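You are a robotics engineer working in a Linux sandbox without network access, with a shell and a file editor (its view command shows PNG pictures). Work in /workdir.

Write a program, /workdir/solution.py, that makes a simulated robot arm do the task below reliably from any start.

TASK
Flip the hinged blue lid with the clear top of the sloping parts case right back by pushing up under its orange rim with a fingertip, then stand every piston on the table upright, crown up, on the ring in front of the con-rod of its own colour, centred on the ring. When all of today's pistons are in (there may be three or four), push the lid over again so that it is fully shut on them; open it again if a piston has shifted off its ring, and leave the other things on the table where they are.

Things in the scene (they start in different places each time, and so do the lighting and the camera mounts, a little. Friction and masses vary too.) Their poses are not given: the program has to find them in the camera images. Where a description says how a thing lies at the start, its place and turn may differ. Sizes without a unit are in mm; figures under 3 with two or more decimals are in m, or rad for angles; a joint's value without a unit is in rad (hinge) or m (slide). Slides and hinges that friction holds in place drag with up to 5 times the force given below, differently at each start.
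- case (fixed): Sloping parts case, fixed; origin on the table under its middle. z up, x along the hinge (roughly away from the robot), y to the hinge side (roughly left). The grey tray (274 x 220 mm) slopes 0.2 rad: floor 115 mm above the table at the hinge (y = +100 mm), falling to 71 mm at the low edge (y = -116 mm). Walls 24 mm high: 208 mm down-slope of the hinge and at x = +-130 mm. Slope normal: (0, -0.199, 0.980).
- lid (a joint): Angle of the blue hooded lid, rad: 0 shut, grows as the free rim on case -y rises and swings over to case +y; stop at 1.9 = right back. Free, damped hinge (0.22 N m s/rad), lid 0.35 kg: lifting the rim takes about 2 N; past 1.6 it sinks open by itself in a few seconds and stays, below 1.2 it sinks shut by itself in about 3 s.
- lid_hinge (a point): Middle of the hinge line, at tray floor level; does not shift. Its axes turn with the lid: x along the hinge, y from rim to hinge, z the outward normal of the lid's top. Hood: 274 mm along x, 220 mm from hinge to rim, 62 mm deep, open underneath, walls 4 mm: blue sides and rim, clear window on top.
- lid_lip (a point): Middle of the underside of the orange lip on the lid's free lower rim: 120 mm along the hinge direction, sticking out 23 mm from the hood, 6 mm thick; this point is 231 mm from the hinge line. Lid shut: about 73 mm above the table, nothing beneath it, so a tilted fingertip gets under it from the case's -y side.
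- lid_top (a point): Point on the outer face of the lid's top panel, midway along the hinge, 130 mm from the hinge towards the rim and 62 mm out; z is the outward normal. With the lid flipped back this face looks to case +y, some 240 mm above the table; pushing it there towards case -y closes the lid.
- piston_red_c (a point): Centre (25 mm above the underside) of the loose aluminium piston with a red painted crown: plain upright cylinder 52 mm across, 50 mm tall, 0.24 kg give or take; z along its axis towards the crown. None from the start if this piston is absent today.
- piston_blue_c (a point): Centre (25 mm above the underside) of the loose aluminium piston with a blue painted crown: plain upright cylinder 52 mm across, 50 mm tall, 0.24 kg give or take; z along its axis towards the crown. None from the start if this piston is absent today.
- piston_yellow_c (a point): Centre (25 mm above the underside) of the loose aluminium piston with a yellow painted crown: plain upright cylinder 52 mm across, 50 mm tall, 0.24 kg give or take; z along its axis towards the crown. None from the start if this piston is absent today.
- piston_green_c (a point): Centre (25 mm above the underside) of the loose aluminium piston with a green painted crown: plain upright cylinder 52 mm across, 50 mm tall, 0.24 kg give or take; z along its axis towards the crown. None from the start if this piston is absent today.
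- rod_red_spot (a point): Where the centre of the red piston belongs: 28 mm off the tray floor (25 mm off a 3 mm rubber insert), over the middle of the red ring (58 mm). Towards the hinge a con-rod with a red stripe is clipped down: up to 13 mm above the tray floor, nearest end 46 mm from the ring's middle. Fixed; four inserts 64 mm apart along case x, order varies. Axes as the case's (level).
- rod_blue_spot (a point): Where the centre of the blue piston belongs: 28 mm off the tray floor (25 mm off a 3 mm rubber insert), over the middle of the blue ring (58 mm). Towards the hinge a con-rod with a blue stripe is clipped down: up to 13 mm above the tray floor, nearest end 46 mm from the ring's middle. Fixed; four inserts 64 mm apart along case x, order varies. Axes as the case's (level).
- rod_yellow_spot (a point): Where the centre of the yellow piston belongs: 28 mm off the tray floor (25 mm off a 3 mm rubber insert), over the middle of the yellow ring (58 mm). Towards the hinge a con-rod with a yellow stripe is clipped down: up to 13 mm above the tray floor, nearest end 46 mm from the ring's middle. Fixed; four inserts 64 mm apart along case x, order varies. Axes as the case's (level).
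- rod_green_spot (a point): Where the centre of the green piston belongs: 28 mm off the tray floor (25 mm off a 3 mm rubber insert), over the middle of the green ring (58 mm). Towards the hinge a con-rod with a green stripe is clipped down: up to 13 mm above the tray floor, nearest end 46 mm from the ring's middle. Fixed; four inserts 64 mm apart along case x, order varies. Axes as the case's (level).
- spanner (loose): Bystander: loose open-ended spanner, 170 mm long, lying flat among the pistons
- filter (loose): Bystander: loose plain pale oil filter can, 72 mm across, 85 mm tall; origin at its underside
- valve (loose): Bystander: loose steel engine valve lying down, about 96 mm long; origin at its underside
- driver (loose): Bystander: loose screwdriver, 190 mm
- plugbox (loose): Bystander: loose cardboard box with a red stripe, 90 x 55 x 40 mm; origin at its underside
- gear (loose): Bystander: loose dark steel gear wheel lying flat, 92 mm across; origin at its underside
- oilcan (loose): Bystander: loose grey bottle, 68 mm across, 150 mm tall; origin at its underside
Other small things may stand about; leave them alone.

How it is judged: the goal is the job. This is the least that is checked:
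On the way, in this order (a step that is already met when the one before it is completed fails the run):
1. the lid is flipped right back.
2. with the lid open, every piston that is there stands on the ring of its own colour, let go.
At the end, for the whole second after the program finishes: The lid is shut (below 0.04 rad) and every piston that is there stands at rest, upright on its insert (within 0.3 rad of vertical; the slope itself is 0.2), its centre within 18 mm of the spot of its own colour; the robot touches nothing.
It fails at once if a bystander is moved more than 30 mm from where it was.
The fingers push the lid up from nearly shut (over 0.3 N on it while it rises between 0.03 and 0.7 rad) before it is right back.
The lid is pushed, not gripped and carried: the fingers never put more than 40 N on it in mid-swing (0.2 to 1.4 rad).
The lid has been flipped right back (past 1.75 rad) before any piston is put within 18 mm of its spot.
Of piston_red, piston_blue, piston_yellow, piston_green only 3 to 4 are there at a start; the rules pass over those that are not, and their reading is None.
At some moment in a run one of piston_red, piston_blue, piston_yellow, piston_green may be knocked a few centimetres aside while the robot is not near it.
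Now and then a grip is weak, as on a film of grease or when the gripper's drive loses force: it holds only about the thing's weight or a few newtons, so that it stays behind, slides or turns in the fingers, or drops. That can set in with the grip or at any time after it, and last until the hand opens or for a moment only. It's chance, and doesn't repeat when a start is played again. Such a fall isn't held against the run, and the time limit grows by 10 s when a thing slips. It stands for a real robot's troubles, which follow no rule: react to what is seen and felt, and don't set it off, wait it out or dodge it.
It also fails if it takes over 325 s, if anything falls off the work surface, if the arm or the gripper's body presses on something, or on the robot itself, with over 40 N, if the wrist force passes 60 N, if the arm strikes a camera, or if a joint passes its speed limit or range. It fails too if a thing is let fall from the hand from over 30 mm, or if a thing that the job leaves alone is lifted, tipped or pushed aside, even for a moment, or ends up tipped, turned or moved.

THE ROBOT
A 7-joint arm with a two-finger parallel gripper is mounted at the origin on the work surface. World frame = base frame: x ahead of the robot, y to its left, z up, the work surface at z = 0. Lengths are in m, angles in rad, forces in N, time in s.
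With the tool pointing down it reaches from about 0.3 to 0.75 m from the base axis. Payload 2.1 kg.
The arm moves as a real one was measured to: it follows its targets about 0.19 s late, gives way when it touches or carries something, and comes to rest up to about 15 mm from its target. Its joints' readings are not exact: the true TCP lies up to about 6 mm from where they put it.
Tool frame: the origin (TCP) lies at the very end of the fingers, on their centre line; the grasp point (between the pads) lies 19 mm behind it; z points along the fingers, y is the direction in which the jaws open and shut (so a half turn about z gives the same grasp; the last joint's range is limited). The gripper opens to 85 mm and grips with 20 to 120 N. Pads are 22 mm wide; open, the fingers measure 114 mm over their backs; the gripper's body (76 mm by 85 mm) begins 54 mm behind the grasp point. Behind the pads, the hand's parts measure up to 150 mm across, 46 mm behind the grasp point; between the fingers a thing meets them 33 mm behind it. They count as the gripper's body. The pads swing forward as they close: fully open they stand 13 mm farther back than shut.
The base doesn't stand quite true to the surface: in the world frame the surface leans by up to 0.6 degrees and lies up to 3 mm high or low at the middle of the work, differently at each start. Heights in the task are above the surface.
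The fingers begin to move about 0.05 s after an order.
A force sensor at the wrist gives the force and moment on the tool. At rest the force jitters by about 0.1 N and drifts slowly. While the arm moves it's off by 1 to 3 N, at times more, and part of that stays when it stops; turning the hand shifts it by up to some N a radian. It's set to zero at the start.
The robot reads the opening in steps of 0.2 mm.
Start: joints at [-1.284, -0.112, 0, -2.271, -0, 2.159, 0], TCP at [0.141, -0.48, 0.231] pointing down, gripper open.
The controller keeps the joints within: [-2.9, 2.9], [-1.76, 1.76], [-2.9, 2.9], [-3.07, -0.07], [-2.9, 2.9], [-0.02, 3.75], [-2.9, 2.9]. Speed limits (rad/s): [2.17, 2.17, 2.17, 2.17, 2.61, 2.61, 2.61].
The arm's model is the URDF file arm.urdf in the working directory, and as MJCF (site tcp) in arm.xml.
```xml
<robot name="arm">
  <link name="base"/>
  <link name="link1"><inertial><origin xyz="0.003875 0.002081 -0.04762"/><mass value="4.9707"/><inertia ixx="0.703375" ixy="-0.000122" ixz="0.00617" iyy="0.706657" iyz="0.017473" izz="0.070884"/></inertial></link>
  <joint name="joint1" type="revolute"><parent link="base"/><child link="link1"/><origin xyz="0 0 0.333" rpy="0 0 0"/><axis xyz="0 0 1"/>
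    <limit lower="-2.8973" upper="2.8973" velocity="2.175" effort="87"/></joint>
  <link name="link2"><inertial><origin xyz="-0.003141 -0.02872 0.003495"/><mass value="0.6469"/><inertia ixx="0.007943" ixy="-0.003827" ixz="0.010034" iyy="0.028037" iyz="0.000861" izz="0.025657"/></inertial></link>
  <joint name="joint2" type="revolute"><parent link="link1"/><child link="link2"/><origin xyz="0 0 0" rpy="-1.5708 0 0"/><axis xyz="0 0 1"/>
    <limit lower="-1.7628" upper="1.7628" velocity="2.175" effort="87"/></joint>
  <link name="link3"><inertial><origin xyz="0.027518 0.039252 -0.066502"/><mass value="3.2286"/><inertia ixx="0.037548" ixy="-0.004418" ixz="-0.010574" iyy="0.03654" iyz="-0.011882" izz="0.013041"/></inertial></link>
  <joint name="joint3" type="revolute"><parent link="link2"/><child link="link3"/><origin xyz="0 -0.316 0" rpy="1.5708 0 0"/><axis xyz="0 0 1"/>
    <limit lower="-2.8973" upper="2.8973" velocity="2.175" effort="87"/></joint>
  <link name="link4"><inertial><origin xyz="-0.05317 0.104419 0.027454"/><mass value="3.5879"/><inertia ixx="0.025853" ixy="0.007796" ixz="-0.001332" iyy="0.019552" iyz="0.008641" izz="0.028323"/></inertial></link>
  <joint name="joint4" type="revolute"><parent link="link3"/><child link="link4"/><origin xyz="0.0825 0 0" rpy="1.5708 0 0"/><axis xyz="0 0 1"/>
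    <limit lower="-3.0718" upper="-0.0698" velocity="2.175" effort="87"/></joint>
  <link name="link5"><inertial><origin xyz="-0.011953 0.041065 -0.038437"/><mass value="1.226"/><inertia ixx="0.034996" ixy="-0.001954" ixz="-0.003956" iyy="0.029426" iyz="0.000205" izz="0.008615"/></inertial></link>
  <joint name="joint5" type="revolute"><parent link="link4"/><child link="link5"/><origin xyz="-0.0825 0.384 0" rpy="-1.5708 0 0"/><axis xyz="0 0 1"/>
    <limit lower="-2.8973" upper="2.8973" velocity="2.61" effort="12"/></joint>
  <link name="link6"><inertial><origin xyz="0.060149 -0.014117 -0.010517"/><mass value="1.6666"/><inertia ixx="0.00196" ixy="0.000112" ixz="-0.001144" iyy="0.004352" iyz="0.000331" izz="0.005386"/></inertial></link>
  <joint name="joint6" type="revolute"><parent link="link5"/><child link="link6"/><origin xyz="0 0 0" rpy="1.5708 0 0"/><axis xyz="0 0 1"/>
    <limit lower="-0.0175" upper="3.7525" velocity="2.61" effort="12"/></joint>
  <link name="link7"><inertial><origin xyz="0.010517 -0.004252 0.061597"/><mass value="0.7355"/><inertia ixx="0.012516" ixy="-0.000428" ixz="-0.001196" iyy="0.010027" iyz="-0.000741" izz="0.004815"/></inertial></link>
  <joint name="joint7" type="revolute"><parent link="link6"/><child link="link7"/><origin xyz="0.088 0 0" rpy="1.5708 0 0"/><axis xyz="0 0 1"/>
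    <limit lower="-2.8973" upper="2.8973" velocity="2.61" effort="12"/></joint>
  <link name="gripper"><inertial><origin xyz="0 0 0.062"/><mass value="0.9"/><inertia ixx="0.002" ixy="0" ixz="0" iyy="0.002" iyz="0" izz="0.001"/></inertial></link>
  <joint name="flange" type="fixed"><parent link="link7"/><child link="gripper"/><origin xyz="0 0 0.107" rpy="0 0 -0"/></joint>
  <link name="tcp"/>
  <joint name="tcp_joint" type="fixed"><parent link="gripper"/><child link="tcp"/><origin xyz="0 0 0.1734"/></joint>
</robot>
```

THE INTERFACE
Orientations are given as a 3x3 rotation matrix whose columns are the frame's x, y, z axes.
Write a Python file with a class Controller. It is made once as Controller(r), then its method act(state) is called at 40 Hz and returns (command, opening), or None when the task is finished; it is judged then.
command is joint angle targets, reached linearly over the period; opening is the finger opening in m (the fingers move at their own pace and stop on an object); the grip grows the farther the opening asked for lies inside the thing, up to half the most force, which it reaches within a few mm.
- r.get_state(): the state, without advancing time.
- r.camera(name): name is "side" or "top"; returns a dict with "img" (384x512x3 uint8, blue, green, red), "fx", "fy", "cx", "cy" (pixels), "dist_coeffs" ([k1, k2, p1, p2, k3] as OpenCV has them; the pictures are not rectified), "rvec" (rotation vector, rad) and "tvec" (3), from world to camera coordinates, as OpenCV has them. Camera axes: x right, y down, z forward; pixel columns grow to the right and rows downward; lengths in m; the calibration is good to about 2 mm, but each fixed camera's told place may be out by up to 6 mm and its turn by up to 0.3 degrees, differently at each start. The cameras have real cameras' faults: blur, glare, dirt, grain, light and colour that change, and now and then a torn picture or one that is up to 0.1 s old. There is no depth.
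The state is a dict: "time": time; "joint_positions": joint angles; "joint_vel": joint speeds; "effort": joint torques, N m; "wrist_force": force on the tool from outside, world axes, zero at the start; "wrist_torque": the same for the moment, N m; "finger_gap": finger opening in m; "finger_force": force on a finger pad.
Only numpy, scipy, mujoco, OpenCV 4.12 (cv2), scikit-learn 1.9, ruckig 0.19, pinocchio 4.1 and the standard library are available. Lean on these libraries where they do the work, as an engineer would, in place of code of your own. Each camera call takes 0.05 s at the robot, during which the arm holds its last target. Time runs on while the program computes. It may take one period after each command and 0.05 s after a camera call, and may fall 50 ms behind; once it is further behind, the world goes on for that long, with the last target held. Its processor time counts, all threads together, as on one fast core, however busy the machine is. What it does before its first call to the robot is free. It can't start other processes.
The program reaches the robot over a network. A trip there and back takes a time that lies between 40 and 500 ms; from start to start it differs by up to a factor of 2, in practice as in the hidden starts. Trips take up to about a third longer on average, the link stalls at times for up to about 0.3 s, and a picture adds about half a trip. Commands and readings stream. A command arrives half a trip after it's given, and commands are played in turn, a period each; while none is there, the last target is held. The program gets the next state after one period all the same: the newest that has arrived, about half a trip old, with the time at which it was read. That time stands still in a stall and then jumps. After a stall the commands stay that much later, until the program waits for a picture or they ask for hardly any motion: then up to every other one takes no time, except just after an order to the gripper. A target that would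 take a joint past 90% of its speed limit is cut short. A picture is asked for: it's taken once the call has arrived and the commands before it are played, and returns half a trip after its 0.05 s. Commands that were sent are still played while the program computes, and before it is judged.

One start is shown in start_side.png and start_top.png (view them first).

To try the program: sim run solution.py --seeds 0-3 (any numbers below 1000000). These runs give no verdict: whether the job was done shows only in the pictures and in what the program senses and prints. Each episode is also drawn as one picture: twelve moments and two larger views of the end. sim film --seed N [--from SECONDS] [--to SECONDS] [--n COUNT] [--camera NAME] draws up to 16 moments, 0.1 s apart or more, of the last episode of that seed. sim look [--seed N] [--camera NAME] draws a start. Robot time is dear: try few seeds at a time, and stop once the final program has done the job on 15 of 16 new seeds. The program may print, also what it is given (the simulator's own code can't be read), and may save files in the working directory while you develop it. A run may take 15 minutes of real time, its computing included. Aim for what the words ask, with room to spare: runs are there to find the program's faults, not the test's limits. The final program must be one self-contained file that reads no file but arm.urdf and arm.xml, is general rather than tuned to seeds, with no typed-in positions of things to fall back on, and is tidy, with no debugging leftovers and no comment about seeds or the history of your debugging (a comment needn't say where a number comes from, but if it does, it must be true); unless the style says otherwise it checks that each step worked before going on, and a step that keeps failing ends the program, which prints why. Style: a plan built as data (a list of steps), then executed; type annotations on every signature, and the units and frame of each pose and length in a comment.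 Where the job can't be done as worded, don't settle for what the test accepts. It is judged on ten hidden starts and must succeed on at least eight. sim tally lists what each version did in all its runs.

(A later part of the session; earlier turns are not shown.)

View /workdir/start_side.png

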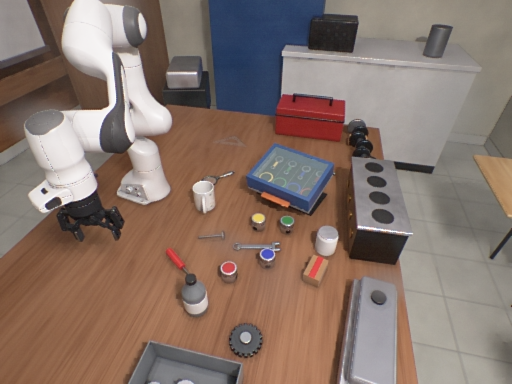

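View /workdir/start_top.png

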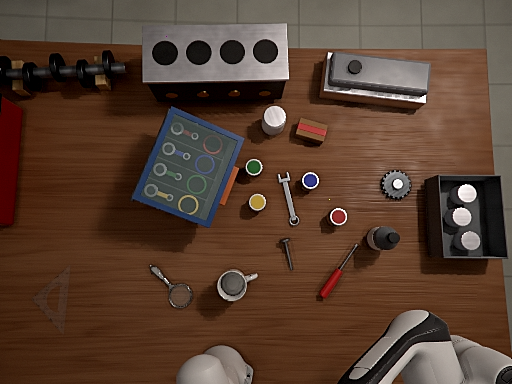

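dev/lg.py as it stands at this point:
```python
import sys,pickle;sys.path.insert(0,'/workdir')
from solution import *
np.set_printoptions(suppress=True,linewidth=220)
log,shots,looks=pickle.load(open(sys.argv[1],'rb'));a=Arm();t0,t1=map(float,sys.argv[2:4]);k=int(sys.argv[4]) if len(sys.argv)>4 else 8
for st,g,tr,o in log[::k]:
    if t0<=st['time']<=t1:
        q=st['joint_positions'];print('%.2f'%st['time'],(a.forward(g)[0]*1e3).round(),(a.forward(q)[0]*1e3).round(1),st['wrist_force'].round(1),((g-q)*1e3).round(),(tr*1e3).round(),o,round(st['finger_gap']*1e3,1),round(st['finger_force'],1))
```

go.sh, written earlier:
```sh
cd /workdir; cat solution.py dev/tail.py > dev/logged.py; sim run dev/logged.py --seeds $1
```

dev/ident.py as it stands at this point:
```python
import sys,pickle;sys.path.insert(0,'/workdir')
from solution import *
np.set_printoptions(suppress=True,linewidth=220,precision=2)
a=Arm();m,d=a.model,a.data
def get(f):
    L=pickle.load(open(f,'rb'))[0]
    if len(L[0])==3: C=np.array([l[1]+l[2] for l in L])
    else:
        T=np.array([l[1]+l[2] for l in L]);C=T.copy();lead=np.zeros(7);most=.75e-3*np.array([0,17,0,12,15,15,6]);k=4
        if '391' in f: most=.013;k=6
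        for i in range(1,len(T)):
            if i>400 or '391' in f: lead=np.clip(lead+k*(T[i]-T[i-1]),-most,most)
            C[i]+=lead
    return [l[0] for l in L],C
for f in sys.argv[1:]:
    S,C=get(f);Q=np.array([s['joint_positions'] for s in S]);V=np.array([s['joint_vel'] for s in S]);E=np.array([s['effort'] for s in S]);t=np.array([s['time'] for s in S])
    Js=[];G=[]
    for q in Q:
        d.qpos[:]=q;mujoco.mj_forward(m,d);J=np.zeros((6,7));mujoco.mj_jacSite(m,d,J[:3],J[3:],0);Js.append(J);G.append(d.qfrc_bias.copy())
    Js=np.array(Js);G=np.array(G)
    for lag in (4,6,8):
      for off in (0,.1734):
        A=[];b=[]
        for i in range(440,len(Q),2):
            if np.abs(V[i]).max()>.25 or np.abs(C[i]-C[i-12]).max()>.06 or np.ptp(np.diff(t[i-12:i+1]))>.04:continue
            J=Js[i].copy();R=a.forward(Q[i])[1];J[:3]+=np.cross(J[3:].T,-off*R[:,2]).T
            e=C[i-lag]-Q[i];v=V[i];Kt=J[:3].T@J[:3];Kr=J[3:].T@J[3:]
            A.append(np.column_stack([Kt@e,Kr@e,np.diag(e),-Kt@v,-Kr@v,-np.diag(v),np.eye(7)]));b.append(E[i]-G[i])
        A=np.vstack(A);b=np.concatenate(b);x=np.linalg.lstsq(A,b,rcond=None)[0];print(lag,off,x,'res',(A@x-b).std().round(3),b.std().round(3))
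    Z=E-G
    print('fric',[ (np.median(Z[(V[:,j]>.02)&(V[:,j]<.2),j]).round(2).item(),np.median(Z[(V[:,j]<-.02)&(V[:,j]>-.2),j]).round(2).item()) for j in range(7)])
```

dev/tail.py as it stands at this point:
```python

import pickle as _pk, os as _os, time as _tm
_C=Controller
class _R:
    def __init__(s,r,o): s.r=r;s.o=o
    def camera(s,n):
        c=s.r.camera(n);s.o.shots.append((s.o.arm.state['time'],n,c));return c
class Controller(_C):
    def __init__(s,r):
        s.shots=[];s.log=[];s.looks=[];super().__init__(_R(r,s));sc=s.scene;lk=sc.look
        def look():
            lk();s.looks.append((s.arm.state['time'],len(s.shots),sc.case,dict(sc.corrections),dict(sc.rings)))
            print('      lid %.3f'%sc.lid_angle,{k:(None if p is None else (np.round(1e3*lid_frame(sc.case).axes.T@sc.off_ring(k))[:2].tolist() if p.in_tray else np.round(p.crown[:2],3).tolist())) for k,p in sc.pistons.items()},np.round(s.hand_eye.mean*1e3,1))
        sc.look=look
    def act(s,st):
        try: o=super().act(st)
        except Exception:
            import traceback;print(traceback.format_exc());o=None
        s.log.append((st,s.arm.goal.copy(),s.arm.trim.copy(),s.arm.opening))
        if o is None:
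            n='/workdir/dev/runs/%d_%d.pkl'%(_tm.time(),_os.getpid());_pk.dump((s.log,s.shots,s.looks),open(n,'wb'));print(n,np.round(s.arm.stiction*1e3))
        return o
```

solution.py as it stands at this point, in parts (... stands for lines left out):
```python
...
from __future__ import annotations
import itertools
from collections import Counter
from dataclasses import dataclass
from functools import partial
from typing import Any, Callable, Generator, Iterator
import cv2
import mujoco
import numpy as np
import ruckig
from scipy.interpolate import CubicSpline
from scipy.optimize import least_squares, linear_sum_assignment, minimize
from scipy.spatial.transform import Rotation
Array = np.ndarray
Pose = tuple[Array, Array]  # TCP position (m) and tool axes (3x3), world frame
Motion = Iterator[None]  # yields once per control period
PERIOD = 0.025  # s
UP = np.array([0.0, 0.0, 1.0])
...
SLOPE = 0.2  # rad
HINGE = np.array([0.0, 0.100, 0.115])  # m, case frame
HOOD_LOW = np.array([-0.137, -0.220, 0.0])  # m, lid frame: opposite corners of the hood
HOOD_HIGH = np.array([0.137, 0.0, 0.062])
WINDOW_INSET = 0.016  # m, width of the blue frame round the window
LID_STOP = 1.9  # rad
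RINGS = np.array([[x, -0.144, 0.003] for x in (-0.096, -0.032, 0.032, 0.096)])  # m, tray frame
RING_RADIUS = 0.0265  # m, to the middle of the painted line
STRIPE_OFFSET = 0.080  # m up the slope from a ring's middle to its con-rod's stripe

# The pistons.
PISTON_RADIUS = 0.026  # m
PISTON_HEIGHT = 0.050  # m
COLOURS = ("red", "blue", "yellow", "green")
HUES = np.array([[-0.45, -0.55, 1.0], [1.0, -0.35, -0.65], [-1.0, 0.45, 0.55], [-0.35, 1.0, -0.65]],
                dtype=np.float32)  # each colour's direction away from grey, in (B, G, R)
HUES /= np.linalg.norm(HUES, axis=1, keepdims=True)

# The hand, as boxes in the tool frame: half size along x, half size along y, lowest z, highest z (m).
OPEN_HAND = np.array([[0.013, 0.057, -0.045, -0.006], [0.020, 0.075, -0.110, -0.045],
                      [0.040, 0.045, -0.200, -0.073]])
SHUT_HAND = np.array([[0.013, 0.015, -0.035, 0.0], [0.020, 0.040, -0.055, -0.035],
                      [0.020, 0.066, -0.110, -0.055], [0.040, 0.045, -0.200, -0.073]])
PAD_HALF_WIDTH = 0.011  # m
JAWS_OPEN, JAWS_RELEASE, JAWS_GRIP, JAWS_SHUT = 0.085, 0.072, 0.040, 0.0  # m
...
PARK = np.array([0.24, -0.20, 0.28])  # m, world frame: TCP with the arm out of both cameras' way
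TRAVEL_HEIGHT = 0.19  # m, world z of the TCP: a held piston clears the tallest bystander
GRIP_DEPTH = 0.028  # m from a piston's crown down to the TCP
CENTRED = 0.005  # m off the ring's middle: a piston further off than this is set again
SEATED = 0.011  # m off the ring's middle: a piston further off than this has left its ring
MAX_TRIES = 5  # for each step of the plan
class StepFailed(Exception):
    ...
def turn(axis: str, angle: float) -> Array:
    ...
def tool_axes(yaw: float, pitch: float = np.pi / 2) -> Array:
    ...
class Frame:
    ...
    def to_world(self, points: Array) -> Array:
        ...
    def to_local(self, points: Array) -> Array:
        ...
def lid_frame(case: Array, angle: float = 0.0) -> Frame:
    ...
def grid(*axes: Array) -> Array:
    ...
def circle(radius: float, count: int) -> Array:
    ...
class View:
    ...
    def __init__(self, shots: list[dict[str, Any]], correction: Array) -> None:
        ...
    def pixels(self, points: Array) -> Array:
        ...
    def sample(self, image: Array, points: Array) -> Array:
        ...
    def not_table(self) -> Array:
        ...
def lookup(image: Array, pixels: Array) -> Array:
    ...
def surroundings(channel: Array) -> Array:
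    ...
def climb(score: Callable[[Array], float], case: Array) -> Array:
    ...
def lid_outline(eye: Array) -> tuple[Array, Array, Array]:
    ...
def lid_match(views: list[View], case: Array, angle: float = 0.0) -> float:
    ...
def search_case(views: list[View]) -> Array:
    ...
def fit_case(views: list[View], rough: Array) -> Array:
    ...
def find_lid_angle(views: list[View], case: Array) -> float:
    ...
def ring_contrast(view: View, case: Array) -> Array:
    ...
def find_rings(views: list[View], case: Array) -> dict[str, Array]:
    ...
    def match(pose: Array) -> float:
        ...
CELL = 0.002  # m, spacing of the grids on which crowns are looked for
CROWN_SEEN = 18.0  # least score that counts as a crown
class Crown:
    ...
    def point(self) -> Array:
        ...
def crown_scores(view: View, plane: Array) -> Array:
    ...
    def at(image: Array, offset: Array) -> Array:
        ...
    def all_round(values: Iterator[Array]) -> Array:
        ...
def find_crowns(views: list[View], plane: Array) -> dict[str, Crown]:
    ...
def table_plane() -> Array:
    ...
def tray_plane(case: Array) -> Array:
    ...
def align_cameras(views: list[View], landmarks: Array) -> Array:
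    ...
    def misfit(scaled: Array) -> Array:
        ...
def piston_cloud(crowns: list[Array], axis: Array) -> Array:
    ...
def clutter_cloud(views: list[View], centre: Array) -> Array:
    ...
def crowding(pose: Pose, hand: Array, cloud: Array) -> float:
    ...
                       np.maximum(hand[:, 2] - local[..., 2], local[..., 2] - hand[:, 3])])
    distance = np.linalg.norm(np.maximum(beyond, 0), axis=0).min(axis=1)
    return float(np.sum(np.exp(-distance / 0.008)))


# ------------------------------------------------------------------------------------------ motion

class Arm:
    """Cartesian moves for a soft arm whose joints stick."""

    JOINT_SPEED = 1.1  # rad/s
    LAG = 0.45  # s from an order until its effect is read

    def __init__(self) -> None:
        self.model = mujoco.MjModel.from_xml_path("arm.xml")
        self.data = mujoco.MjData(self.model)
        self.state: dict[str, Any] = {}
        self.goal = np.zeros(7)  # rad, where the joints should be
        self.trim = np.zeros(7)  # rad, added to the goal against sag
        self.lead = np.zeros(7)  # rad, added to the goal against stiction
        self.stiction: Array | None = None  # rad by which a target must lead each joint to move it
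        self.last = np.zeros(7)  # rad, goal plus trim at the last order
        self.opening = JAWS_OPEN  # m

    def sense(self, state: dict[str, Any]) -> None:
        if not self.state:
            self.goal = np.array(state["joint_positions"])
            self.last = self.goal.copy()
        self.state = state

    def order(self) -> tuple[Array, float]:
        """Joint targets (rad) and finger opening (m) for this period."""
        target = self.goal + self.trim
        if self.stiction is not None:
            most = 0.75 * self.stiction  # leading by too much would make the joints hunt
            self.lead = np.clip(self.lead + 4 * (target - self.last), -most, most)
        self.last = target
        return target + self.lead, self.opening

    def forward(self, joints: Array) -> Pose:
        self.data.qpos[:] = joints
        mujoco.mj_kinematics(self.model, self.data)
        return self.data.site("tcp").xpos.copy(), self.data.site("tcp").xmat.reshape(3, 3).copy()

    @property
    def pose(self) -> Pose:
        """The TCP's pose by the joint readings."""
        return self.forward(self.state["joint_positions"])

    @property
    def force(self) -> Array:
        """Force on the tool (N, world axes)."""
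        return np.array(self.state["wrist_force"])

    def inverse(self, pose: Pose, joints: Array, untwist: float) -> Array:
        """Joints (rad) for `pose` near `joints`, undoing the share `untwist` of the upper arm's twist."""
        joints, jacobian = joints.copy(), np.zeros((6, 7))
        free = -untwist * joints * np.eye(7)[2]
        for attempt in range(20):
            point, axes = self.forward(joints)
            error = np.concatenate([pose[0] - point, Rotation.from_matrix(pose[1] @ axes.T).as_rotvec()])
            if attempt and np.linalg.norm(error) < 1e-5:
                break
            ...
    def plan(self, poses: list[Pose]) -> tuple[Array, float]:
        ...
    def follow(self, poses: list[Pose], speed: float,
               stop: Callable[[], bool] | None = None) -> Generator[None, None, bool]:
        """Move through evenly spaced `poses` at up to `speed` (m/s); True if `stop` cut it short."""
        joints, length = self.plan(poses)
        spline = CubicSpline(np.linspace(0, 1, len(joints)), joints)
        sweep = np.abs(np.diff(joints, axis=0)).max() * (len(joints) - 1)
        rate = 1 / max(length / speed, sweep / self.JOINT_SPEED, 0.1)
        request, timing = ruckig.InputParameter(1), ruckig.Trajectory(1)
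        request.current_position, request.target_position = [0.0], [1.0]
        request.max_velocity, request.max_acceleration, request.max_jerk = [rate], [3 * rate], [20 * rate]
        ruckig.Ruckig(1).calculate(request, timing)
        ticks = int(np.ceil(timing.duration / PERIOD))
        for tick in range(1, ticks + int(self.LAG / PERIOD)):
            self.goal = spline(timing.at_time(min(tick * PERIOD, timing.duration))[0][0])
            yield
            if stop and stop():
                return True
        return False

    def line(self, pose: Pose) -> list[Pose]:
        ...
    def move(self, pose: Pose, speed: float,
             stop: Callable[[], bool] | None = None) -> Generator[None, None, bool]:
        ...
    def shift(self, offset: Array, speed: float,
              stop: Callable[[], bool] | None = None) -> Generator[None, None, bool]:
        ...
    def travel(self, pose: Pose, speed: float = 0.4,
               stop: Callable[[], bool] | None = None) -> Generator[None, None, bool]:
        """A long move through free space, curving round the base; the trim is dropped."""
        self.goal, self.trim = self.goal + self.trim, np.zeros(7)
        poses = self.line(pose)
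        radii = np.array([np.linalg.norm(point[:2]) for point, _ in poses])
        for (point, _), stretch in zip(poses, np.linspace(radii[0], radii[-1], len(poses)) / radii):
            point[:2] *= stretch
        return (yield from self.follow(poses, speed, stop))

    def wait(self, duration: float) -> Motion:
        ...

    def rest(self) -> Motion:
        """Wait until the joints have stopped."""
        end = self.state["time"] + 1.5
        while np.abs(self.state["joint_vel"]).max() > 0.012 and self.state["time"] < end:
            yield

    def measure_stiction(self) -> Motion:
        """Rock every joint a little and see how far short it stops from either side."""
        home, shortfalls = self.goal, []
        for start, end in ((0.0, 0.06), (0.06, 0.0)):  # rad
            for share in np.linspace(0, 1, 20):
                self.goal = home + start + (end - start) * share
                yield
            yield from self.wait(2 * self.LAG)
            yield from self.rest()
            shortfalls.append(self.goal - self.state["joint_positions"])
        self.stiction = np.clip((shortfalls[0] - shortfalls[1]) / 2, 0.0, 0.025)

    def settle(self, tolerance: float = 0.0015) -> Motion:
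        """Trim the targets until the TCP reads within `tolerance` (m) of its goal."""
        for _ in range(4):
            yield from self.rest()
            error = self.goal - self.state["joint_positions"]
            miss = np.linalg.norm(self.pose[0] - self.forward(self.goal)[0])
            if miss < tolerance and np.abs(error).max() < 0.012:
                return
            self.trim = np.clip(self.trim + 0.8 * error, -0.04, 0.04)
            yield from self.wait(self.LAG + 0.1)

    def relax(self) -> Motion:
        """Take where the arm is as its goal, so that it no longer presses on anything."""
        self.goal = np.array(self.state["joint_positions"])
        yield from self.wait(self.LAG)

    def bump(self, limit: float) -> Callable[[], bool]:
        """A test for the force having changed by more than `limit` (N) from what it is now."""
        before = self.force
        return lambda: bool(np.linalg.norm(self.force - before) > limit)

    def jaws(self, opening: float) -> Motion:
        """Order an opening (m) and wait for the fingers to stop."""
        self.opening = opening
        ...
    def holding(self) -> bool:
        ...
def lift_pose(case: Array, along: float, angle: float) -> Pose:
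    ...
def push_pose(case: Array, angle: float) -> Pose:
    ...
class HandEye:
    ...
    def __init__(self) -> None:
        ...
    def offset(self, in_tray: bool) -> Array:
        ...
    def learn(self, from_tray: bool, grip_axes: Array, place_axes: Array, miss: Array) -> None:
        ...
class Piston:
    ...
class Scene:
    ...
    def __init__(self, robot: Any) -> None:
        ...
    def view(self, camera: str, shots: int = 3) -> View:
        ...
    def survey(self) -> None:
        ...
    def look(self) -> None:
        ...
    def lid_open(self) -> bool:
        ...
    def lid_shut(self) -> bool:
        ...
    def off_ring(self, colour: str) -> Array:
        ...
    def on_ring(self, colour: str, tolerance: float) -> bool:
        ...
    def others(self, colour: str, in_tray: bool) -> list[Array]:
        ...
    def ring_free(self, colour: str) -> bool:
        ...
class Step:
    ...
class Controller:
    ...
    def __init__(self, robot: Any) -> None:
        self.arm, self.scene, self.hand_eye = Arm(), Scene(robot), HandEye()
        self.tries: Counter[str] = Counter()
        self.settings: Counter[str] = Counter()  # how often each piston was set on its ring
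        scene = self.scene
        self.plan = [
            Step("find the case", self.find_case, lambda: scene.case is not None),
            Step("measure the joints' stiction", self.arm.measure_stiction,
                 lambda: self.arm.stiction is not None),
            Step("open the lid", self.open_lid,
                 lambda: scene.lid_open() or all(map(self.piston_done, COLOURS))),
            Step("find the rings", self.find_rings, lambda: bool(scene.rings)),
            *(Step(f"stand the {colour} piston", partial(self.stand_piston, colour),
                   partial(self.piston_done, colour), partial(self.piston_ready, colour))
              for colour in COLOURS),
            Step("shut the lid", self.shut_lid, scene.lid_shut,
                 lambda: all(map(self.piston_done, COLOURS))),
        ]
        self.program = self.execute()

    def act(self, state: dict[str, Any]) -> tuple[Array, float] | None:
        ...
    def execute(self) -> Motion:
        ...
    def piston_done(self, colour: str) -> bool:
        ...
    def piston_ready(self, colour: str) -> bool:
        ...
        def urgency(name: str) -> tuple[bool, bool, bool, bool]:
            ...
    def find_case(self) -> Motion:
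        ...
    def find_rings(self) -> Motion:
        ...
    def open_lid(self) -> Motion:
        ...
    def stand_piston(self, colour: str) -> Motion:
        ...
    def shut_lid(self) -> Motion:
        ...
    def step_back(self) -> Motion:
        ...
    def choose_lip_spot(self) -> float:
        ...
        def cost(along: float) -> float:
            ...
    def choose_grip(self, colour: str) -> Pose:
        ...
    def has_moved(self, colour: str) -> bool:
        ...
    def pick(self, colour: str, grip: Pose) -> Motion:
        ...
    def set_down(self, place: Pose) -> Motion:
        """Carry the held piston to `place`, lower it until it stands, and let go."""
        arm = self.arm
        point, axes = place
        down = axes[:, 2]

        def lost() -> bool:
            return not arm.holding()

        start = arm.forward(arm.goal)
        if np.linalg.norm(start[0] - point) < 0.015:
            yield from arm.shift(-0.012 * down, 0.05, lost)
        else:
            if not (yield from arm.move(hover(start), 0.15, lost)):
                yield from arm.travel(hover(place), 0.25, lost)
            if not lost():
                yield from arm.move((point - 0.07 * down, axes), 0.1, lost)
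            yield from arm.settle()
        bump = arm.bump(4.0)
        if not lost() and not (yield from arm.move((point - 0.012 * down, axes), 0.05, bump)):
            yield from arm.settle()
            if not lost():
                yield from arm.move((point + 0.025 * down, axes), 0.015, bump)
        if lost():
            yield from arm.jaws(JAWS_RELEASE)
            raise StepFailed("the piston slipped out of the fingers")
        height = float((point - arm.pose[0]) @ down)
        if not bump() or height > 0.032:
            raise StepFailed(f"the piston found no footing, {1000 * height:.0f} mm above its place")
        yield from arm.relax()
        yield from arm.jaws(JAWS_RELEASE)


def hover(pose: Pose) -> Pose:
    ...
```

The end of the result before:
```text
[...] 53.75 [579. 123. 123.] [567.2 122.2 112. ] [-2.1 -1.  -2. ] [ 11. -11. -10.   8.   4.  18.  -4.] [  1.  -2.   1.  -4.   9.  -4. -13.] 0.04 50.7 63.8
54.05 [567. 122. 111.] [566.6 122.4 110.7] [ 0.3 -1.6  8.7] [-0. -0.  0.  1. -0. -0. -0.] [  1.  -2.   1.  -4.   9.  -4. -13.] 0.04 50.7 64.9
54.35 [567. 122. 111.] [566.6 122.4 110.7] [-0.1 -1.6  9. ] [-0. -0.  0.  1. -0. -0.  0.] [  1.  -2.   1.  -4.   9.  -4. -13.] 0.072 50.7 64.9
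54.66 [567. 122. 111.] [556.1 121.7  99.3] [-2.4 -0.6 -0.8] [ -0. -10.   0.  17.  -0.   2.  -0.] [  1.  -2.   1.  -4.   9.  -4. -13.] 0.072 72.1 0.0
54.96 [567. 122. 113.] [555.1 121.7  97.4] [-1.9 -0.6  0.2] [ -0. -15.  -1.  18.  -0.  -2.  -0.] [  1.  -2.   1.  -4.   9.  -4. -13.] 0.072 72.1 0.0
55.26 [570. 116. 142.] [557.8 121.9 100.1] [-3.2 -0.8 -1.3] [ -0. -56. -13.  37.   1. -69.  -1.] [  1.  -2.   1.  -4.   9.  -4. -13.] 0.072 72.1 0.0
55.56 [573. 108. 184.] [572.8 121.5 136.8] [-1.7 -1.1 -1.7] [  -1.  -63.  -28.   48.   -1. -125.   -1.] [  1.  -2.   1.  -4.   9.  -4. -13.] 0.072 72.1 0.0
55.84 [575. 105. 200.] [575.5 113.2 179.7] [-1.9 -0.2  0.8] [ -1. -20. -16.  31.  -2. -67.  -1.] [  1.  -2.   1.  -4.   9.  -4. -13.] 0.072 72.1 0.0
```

```bash
cd /workdir; cat > dev/ident2.py <<'E'
import sys,pickle,glob;sys.path.insert(0,'/workdir')
from solution import *
from scipy.signal import savgol_filter
np.set_printoptions(suppress=True,linewidth=220,precision=2)
a=Arm();m,d=a.model,a.data
for f in sys.argv[1:]:
    S=[l[0] for l in pickle.load(open(f,'rb'))[0]];Q=np.array([s['joint_positions'] for s in S]);V=np.array([s['joint_vel'] for s in S]);E=np.array([s['effort'] for s in S]);t=np.array([s['time'] for s in S])
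    Ac=savgol_filter(V,7,2,deriv=1,delta=.025,axis=0);A=[];b=[]
    for i in range(10,len(Q)-5):
        if S[i]['finger_force']>.2 or np.ptp(np.diff(t[i-4:i+4]))>.03 or np.abs(Ac[i]).max()>1:continue
        d.qpos[:]=Q[i];d.qvel[:]=V[i];mujoco.mj_forward(m,d);J=np.zeros((3,7));mujoco.mj_jac(m,d,J,None,d.xpos[-1]+.06*d.xmat[-1].reshape(3,3)[:,2],m.nbody-1);Ma=np.zeros(7);mujoco.mj_mulM(m,d,Ma,Ac[i])
        ok=np.abs(V[i])>.025
        A.append(np.column_stack([np.diag(np.sign(V[i])),np.diag(V[i]),J[2],d.qfrc_bias/10,np.eye(7)*1])[ok]);b.append((E[i]-d.qfrc_bias-Ma)[ok])
    A=np.vstack(A);b=np.concatenate(b)
    for cols in (list(range(15)),list(range(23))):
        x=np.linalg.lstsq(A[:,cols],b,rcond=None)[0];print(x[:7],x[7:14],x[14:],(A[:,cols]@x-b).std().round(3))
E
python dev/ident2.py dev/e1.pkl dev/runs/*.pkl
python - <<'E'
import re
s=open('dev/ident.py').read().replace("for lag in (4,6,8)","for lag in (8,9,10,11)").replace("(0,.1734)","(.1734,)");open('dev/ident.py','w').write(s)
E
python dev/ident.py dev/e1.pkl
```

```text
[0.73 0.99 0.7  0.78 0.81 0.76 0.31] [ 0.52  0.06  0.48 -0.08 -0.23 -0.12  0.06] [2.33] 0.164
[0.8  0.99 0.71 0.75 0.8  0.78 0.31] [ 0.37  0.09  0.37 -0.01 -0.05 -0.17  0.06] [ 2.11  0.01 -0.08 -0.2   0.02 -0.02 -0.11 -0.02 -0.  ] 0.156
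[0.85 1.42 0.76 0.81 0.79 0.74 0.31] [ 0.53 -0.46  0.9  -0.04  0.09  0.07  0.05] [2.03] 0.315
[0.85 1.42 0.79 0.8  0.8  0.75 0.31] [ 0.55 -0.45  0.93 -0.01  0.09 -0.01  0.05] [ 1.57  0.02 -0.01 -0.12  0.2   0.26  0.04 -0.02 -0.  ] 0.306
[0.84 1.22 0.76 0.72 0.77 0.72 0.3 ] [ 0.54 -0.21  0.69  0.09  0.2   0.15  0.04] [1.94] 0.19
[0.86 1.2  0.82 0.74 0.75 0.75 0.3 ] [ 0.48 -0.18  0.53  0.05  0.25  0.03  0.04] [ 1.82 -0.04 -0.04 -0.11  0.17  0.26  0.03 -0.02 -0.  ] 0.174
[0.91 1.32 0.72 0.78 0.75 0.72 0.3 ] [ 0.33 -0.29  0.88  0.02  0.25  0.12  0.05] [2.1] 0.195
[0.86 1.31 0.75 0.78 0.75 0.76 0.3 ] [ 0.38 -0.28  0.7   0.02  0.25 -0.02  0.05] [ 2.63 -0.08 -0.26  0.05 -0.08 -0.04  0.   -0.08 -0.  ] 0.178
8 0.1734 [399.09  14.09  45.56  29.57  45.12  24.6   34.39  24.86  10.35  44.16   1.53   7.8    7.71   7.27   5.39   4.77   2.88   1.52  -0.13  -0.13  -0.05  -0.11  -0.02  -0.02   0.08] res 0.098 1.168
9 0.1734 [407.9   15.17  45.18  29.33  46.24  25.14  34.01  25.12  10.31  35.73   1.49   7.23   7.41   6.06   5.54   3.92   2.54   1.37  -0.12  -0.11  -0.05  -0.14  -0.01  -0.04   0.09] res 0.089 1.168
10 0.1734 [408.1   15.28  44.07  30.54  46.77  24.67  33.65  25.06  10.31  25.95   1.35   6.49   7.38   4.72   5.33   2.96   2.07   1.18  -0.1   -0.12  -0.04  -0.15  -0.01  -0.03   0.09] res 0.104 1.168
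11 0.1734 [406.13  15.24  43.41  31.78  46.95  23.74  32.75  24.97   9.48  16.01   1.09   5.7    7.19   3.31   4.72   1.55   1.57   0.68  -0.09  -0.13  -0.03  -0.15  -0.01  -0.03   0.09] res 0.141 1.168
fric [(0.89, -1.11), (-0.24, -2.71), (1.01, -0.65), (1.72, 0.13), (0.81, -0.81), (0.78, -0.63), (0.32, -0.31)]
```

```bash
cd /workdir; python - <<'E'
s=open('solution.py').read()
old=s[s.index("class Arm:"):s.index("    def forward(self")]
new='''class Arm:
    """Cartesian moves for a soft arm whose joints stick.

    The arm acts as springs and dampers between it and its targets, one set in the joints and one at
    the flange. Each order leads the goal by the stretch of those springs that the motion needs.
    The figures below were fitted to logged joint torques.
    """

    JOINT_SPRING = np.diag([43.0, 30.0, 48.0, 25.0, 34.0, 25.0, 10.0])  # N m/rad
    JOINT_DAMPER = np.diag([5.0, 6.0, 5.0, 5.0, 3.0, 2.0, 1.0])  # N m s/rad
    FLANGE_SPRING = np.diag([400.0] * 3 + [15.0] * 3)  # N/m, N m/rad
    FLANGE_DAMPER = np.diag([36.0] * 3 + [1.5] * 3)  # N s/m, N m s/rad
    FRICTION = np.array([0.85, 1.1, 0.75, 0.75, 0.78, 0.73, 0.3])  # N m
    EXTRA_WEIGHT = 2.1  # N at the hand that the arm does not hold up by itself

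    JOINT_SPEED = 1.1  # rad/s
    LAG = 0.35  # s from an order until its effect is read

    def __init__(self) -> None:
        self.model = mujoco.MjModel.from_xml_path("arm.xml")
        self.data = mujoco.MjData(self.model)
        self.state: dict[str, Any] = {}
        self.goal = np.zeros(7)  # rad, where the joints should be
        self.rate = np.zeros(7)  # rad/s, how fast they should be moving
        self.trim = np.zeros(7)  # rad, added to the goal for what the model misses
        self.way = np.zeros(7)  # -1 to 1: which way each joint's friction is to be overcome
        self.load = 0.0  # N, weight of what the hand carries
        self.lead = np.zeros(7)  # rad, from the goal to the target last ordered
        self.opening = JAWS_OPEN  # m

    def sense(self, state: dict[str, Any]) -> None:
        if not self.state:
            self.goal = np.array(state["joint_positions"])
        self.state = state

    def order(self) -> tuple[Array, float]:
        """Joint targets (rad) and finger opening (m) for this period."""
        self.forward(self.goal)
        mujoco.mj_comPos(self.model, self.data)
        flange = np.zeros((6, 7))
        mujoco.mj_jacBody(self.model, self.data, flange[:3], flange[3:], self.data.body("gripper").id)
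        self.way = np.clip(self.way + self.rate * PERIOD / 0.001, -1, 1)
        torque = (0.85 * self.FRICTION * self.way + (self.EXTRA_WEIGHT + self.load) * flange[2]
                  + 0.85 * (self.JOINT_DAMPER + flange.T @ self.FLANGE_DAMPER @ flange) @ self.rate)
        lead = self.trim + np.linalg.solve(self.JOINT_SPRING + flange.T @ self.FLANGE_SPRING @ flange, torque)
        change = lead - self.lead
        self.lead += change / max(1.0, np.abs(change).max() / (0.6 * PERIOD))  # at most 0.6 rad/s
        return self.goal + self.lead, self.opening

'''
s=s.replace(old,new)
old=s[s.index("    def measure_stiction"):s.index("    def bump(")]
new='''    def settle(self, tolerance: float = 0.0015) -> Motion:
        """Trim the targets until the TCP reads within `tolerance` (m) of its goal."""
        for _ in range(4):
            yield from self.rest()
            error = self.goal - self.state["joint_positions"]
            miss = np.linalg.norm(self.pose[0] - self.forward(self.goal)[0])
            if miss < tolerance and np.abs(error).max() < 0.015:
                return
            self.trim = np.clip(self.trim + 0.7 * error, -0.03, 0.03)
            self.way = np.clip(self.way + error / 0.002, -1, 1)
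            yield from self.wait(self.LAG + 0.15)

    def relax(self) -> Motion:
        """Take where the arm is as its goal, so that it no longer presses on anything."""
        self.goal = np.array(self.state["joint_positions"])
        self.trim, self.way, self.load = np.zeros(7), np.zeros(7), 0.0
        yield from self.wait(self.LAG)

'''
s=s.replace(old,new)
s=s.replace("""            Step("measure the joints' stiction", self.arm.measure_stiction,
                 lambda: self.arm.stiction is not None),
""","")
s=s.replace("""            self.goal = spline(timing.at_time(min(tick * PERIOD, timing.duration))[0][0])
            yield
            if stop and stop():
                return True
""","""            (share,), (pace,), _ = timing.at_time(min(tick * PERIOD, timing.duration))
            self.goal, self.rate = spline(share), spline(share, 1) * pace
            yield
            if stop and stop():
                self.rate = np.zeros(7)
                return True
""")
s=s.replace("self.goal, self.trim = self.goal + self.trim, np.zeros(7)\n","self.trim = np.zeros(7)\n")
s=s.replace("[3 * rate], [20 * rate]","[2.5 * rate], [12 * rate]")
s=s.replace("PISTON_HEIGHT = 0.050  # m\n","PISTON_HEIGHT = 0.050  # m\nPISTON_WEIGHT = 2.35  # N\n")
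s=s.replace("        start = arm.forward(arm.goal)\n","        start, arm.load = arm.forward(arm.goal), PISTON_WEIGHT\n")
s=s.replace("        if lost():\n            yield from arm.jaws","        if lost():\n            yield from arm.relax()\n            yield from arm.jaws")
open('solution.py','w').write(s)
s=open('dev/tail.py').read()
s=s.replace(";print(n,np.round(s.arm.stiction*1e3))",";print(n)")
open('dev/tail.py','w').write(s)
E
cat > dev/armsim.py <<'E'
import sys;sys.path.insert(0,'/workdir')
from solution import *
np.set_printoptions(suppress=True,linewidth=220,precision=1)
for fs,w in ((1,2.1),(.85,1.4),(1.2,2.8)):
    m=mujoco.MjModel.from_xml_path('arm.xml');m.dof_frictionloss[:]=np.array([.85,1.2,.75,.75,.78,.73,.3])*fs;m.opt.timestep=.025/25;m.opt.noslip_iterations=5;m.dof_solimp[:]=[.999,.9999,.001,.5,2];d=mujoco.MjData(m)
    d.qpos[:]=[-1.284,-.112,0,-2.271,0,2.159,0];a=Arm();cmds=[d.qpos.copy()]*6;sts=[]
    def st():return dict(time=d.time,joint_positions=d.qpos.copy(),joint_vel=d.qvel.copy(),wrist_force=np.zeros(3),finger_gap=.05)
    sts=[st()]*3;a.sense(sts[0]);G=[]
    def run(g,n):
        t=d.time;worst=0;vm=0;P=[]
        for _ in g:
            cmds.append(a.order()[0]);G.append(a.forward(a.goal)[0])
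            for k in range(25):
                c=cmds[-7]+(cmds[-6]-cmds[-7])*k/25;mujoco.mj_step1(m,d);J=np.zeros((6,7));mujoco.mj_jacBody(m,d,J[:3],J[3:],m.nbody-1)
                d.qfrc_applied[:]=d.qfrc_bias-w*J[2]+(np.diag([40,30,50,25,35,25,10])+J.T@Arm.FLANGE_SPRING@J)@(c-d.qpos)-(np.diag([4.5,6,5.5,5,3,2,1])+J.T@np.diag([37]*3+[2]*3)@J)@d.qvel;mujoco.mj_step2(m,d)
            sts.append(st());a.sense(sts[-3]);p=a.forward(d.qpos)[0];GG=np.array(G[-30:]);GG=np.vstack([GG[:-1]+u*np.diff(GG,axis=0) for u in (0,.25,.5,.75)]+[GG]);worst=max(worst,np.linalg.norm(GG-p,axis=1).min());vm=max(vm,abs(d.qvel).max())
        print(f'  {n:8s} {d.time-t:.1f}s off-path {worst*1e3:.1f} v {vm:.2f} end',(a.pose[0]-a.forward(a.goal)[0])*1e3)
    print(fs,w)
    R=tool_axes(.8);R2=turn('x',.2)@tool_axes(.2)
    run(a.travel((PARK,tool_axes(0))),'park');run(a.travel((np.array([.647,-.075,.19]),R)),'hover');run(a.settle(.005),'settle')
    run(a.shift(-.118*UP,.12),'down');run(a.settle(.002),'settle');run(a.shift(-.05*UP,.06),'down');run(a.settle(),'settle');run(a.shift(.17*UP,.15),'up')
    run(a.travel((np.array([.58,.11,.19]),R2),.25),'carry');run(a.shift(.015*R2[:,2],.1),'down');run(a.settle(),'settle');run(a.shift(.058*R2[:,2],.05),'down');run(a.settle(),'settle');run(a.shift(.015*R2[:,2],.015),'down')
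E
python dev/armsim.py
```

```text
1 2.1
  park     1.8s off-path 6.3 v 0.94 end [0.4 5.7 2.7]
  hover    2.2s off-path 7.5 v 1.05 end [ 4.2  1.3 -4.4]
  settle   0.7s off-path 6.1 v 0.10 end [-1.8 -1.1  3.7]
  down     1.9s off-path 4.1 v 0.27 end [-3.  -0.7  0.9]
  settle   1.0s off-path 3.0 v 0.02 end [-0.9 -0.2  1.7]
  down     1.7s off-path 1.9 v 0.12 end [-0.5 -0.3  0.7]
  settle   0.0s off-path 0.0 v 0.00 end [-0.5 -0.3  0.7]
  up       2.0s off-path 4.5 v 0.31 end [-0.2 -0.9  4.3]
  carry    1.7s off-path 4.4 v 0.87 end [-1.8  3.8  1. ]
  down     1.0s off-path 4.3 v 0.10 end [-0.7 -0.4 -1.2]
  settle   0.0s off-path 0.0 v 0.00 end [-0.7 -0.4 -1.2]
  down     2.1s off-path 1.4 v 0.12 end [-0.5 -0.2 -0.5]
  settle   0.0s off-path 0.0 v 0.00 end [-0.5 -0.2 -0.5]
  down     1.9s off-path 0.8 v 0.04 end [-0.5 -0.3  0.5]
0.85 1.4
  park     1.8s off-path 7.9 v 0.94 end [0.3 6.5 4. ]
  hover    2.2s off-path 7.5 v 1.05 end [ 4.9  0.7 -3.2]
  settle   1.3s off-path 5.8 v 0.12 end [-1.7 -0.1  0. ]
  down     1.9s off-path 3.3 v 0.26 end [-1.2  0.2 -2.9]
  settle   0.6s off-path 3.2 v 0.06 end [ 1.4 -0.3  0.7]
  down     1.7s off-path 2.1 v 0.13 end [ 0.6 -0.2  1.4]
  settle   1.0s off-path 1.7 v 0.01 end [ 0.3 -0.1  0.6]
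  up       2.0s off-path 4.6 v 0.31 end [-1.4  0.1  4.3]
  carry    1.7s off-path 5.5 v 0.87 end [-1.8  4.4  2.6]
  down     1.0s off-path 5.3 v 0.10 end [ 0.3  0.  -0.6]
  settle   0.0s off-path 0.0 v 0.00 end [ 0.3  0.  -0.6]
  down     2.1s off-path 0.7 v 0.12 end [0.4 0.1 0.1]
  settle   0.0s off-path 0.0 v 0.00 end [0.4 0.1 0.1]
  down     1.9s off-path 0.5 v 0.04 end [ 0.4 -0.   1.2]
1.2 2.8
  park     1.8s off-path 5.2 v 0.94 end [0.4 4.1 1.4]
  hover    2.2s off-path 8.4 v 1.06 end [ 3.4  2.  -5.6]
  settle   0.7s off-path 6.7 v 0.07 end [0.5 0.3 2.7]
  down     1.9s off-path 4.4 v 0.27 end [-3.2 -0.7  1.1]
  settle   1.0s off-path 3.3 v 0.04 end [-0.9 -0.2  1.6]
  down     1.7s off-path 1.9 v 0.12 end [-0.9 -0.2  1.4]
  settle   1.0s off-path 1.7 v 0.01 end [-0.5 -0.   0.6]
  up       2.0s off-path 4.2 v 0.32 end [ 3.1 -2.   1.6]
  carry    1.7s off-path 4.4 v 0.87 end [-1.8  2.9 -0.8]
  down     1.0s off-path 3.5 v 0.09 end [-1.8 -0.9 -1.5]
  settle   0.5s off-path 2.5 v 0.03 end [-0.5 -0.4 -1. ]
  down     2.1s off-path 1.2 v 0.12 end [-0.2 -0.2  0.1]
  settle   0.0s off-path 0.0 v 0.00 end [-0.2 -0.2  0.1]
  down     1.9s off-path 0.3 v 0.04 end [-0.2 -0.3  1.2]
```

```bash
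cd /workdir; mkdir -p dev/old; mv dev/runs/* dev/old/; time bash dev/go.sh 0-1
```

```text
seed 0: ran (194.34 s, 2.83 s of it while the program computed)
  peaks (forces smoothed over 0.04 s; joint_speed as a share of its limit): {'wrist_N': 10.4, 'joint_speed': 0.52}
  printed:
      0.0 s: find the case
          lid 0.005 {'red': [0.647, -0.075], 'blue': [0.584, -0.358], 'yellow': [0.435, -0.319], 'green': [0.472, -0.042]} [0. 0. 0. 0.]
      0.1 s: open the lid
          lid 1.900 {'red': [0.647, -0.075], 'blue': [0.584, -0.358], 'yellow': [0.435, -0.319], 'green': [0.472, -0.042]} [0. 0. 0. 0.]
     25.0 s: find the rings
     26.6 s: stand the red piston
          lid 1.900 {'red': [1.0, 1.0], 'blue': [0.584, -0.358], 'yellow': [0.435, -0.319], 'green': [0.472, -0.042]} [0. 0. 0. 0.]
    set 1.6 mm off the ring's middle
     49.0 s: stand the yellow piston
    failed: the piston found no footing, 53 mm above its place
          lid 1.900 {'red': [-62.0, 14.0], 'blue': [0.584, -0.358], 'yellow': [0.435, -0.318], 'green': [0.472, -0.042]} [ 0.4 -1.5 -0.  -1.6]
     81.9 s: stand the red piston
          lid 1.900 {'red': [0.0, -1.0], 'blue': [0.584, -0.358], 'yellow': [0.435, -0.318], 'green': [0.472, -0.042]} [ 0.4 -1.5 -0.  -1.6]
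    set 0.6 mm off the ring's middle
    102.7 s: stand the yellow piston
          lid 1.900 {'red': [0.0, -1.0], 'blue': [0.584, -0.358], 'yellow': [-2.0, -1.0], 'green': [0.472, -0.042]} [ 0.4 -1.5 -0.  -1.7]
    set 2.3 mm off the ring's middle
    127.4 s: stand the blue piston
          lid 1.900 {'red': [0.0, -1.0], 'blue': [2.0, 0.0], 'yellow': [-2.0, -1.0], 'green': [0.472, -0.042]} [-0.3 -2.6  0.5 -1.7]
    set 2.1 mm off the ring's middle
    153.0 s: stand the green piston
          lid 1.900 {'red': [0.0, -1.0], 'blue': [2.0, 0.0], 'yellow': [-2.0, -1.0], 'green': [1.0, -1.0]} [-1.6 -3.7 -1.2 -2.3]
    set 1.3 mm off the ring's middle
    175.7 s: shut the lid
          lid 0.005 {'red': [0.0, -0.0], 'blue': [2.0, 0.0], 'yellow': [-2.0, -1.0], 'green': [1.0, -1.0]} [-2.  -3.4 -1.7 -2.1]
    done: 4 pistons stand on their rings and the lid is shut
    /workdir/dev/runs/1799217361_25981.pkl
seed 1: ran (187.57 s, 3.27 s of it while the program computed)
  peaks (forces smoothed over 0.04 s; joint_speed as a share of its limit): {'wrist_N': 8.57, 'joint_speed': 0.53}
  printed:
      0.0 s: find the case
          lid 0.000 {'red': [0.496, -0.108], 'blue': [0.646, -0.272], 'yellow': [0.419, -0.31], 'green': [0.621, -0.041]} [0. 0. 0. 0.]
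      0.1 s: open the lid
          lid 1.885 {'red': [0.496, -0.108], 'blue': [0.646, -0.272], 'yellow': [0.419, -0.31], 'green': [0.62, -0.041]} [0. 0. 0. 0.]
     23.7 s: find the rings
     25.1 s: stand the blue piston
          lid 1.885 {'red': [0.496, -0.108], 'blue': [-2.0, 5.0], 'yellow': [0.381, -0.253], 'green': [0.62, -0.041]} [0. 0. 0. 0.]
    set 5.4 mm off the ring's middle
     47.9 s: stand the blue piston
          lid 1.885 {'red': [0.496, -0.108], 'blue': [-0.0, 1.0], 'yellow': [0.381, -0.253], 'green': [0.62, -0.041]} [-0.3 -4.5  0.8 -5.1]
    set 0.6 mm off the ring's middle
     65.3 s: stand the yellow piston
          lid 1.885 {'red': [0.496, -0.108], 'blue': [-0.0, 1.0], 'yellow': [1.0, -0.0], 'green': [0.62, -0.041]} [-0.3 -4.9  0.8 -5.7]
    set 1.2 mm off the ring's middle
     90.0 s: stand the red piston
          lid 1.885 {'red': [-5.0, -8.0], 'blue': [-0.0, 1.0], 'yellow': [1.0, -0.0], 'green': [0.62, -0.041]} [-0.2 -5.1  0.5 -5.8]
    set 9.7 mm off the ring's middle
    110.9 s: stand the red piston
          lid 1.885 {'red': [-0.0, -1.0], 'blue': [-0.0, 1.0], 'yellow': [1.0, -0.0], 'green': [0.62, -0.041]} [-0.2 -5.1  0.5 -5.8]
    set 0.8 mm off the ring's middle
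    128.1 s: stand the green piston
          lid 1.885 {'red': [-0.0, -1.0], 'blue': [-0.0, 1.0], 'yellow': [1.0, -0.0], 'green': [-5.0, -1.0]} [-0.2 -5.1  0.5 -5.7]
    set 5.1 mm off the ring's middle
    152.4 s: stand the green piston
          lid 1.885 {'red': [-0.0, -1.0], 'blue': [-0.0, 1.0], 'yellow': [1.0, -0.0], 'green': [0.0, -1.0]} [ 2.5 -3.9  3.5 -5.7]
    set 0.6 mm off the ring's middle
    169.3 s: shut the lid
          lid 0.000 {'red': [1.0, -1.0], 'blue': [-0.0, 1.0], 'yellow': [1.0, -0.0], 'green': [0.0, -1.0]} [ 2.5 -3.9  3.5 -5.9]
    done: 4 pistons stand on their rings and the lid is shut
    /workdir/dev/runs/1799217355_25980.pkl
seed 0 drawn, picture: /workdir/pics/film_23_0.png
seed 1 drawn, picture: /workdir/pics/film_23_1.png
2 run

real	4m55.990s
user	0m0.032s
sys	0m0.017s
```

View /workdir/pics/film_23_0.png

```bash
cd /workdir; python dev/lg.py dev/runs/*25980.pkl 90 108 10; echo; python dev/lg.py dev/runs/*25980.pkl 7 20 12;echo;  python dev/lg.py dev/runs/*25980.pkl 172 184 12; echo; python dev/lg.py dev/old/*17478.pkl 154 161 4
```

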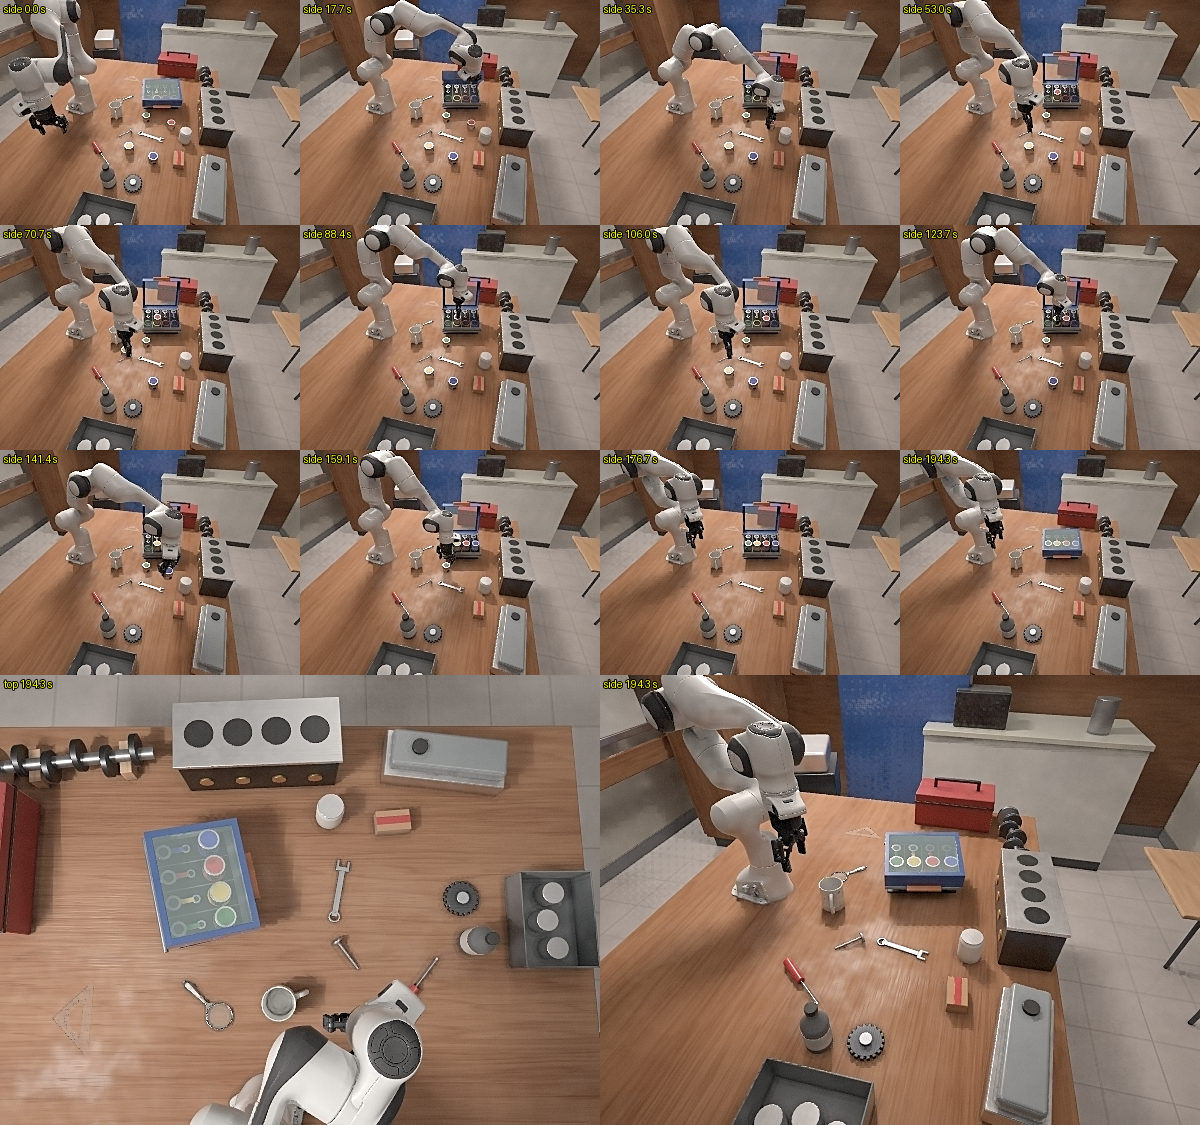

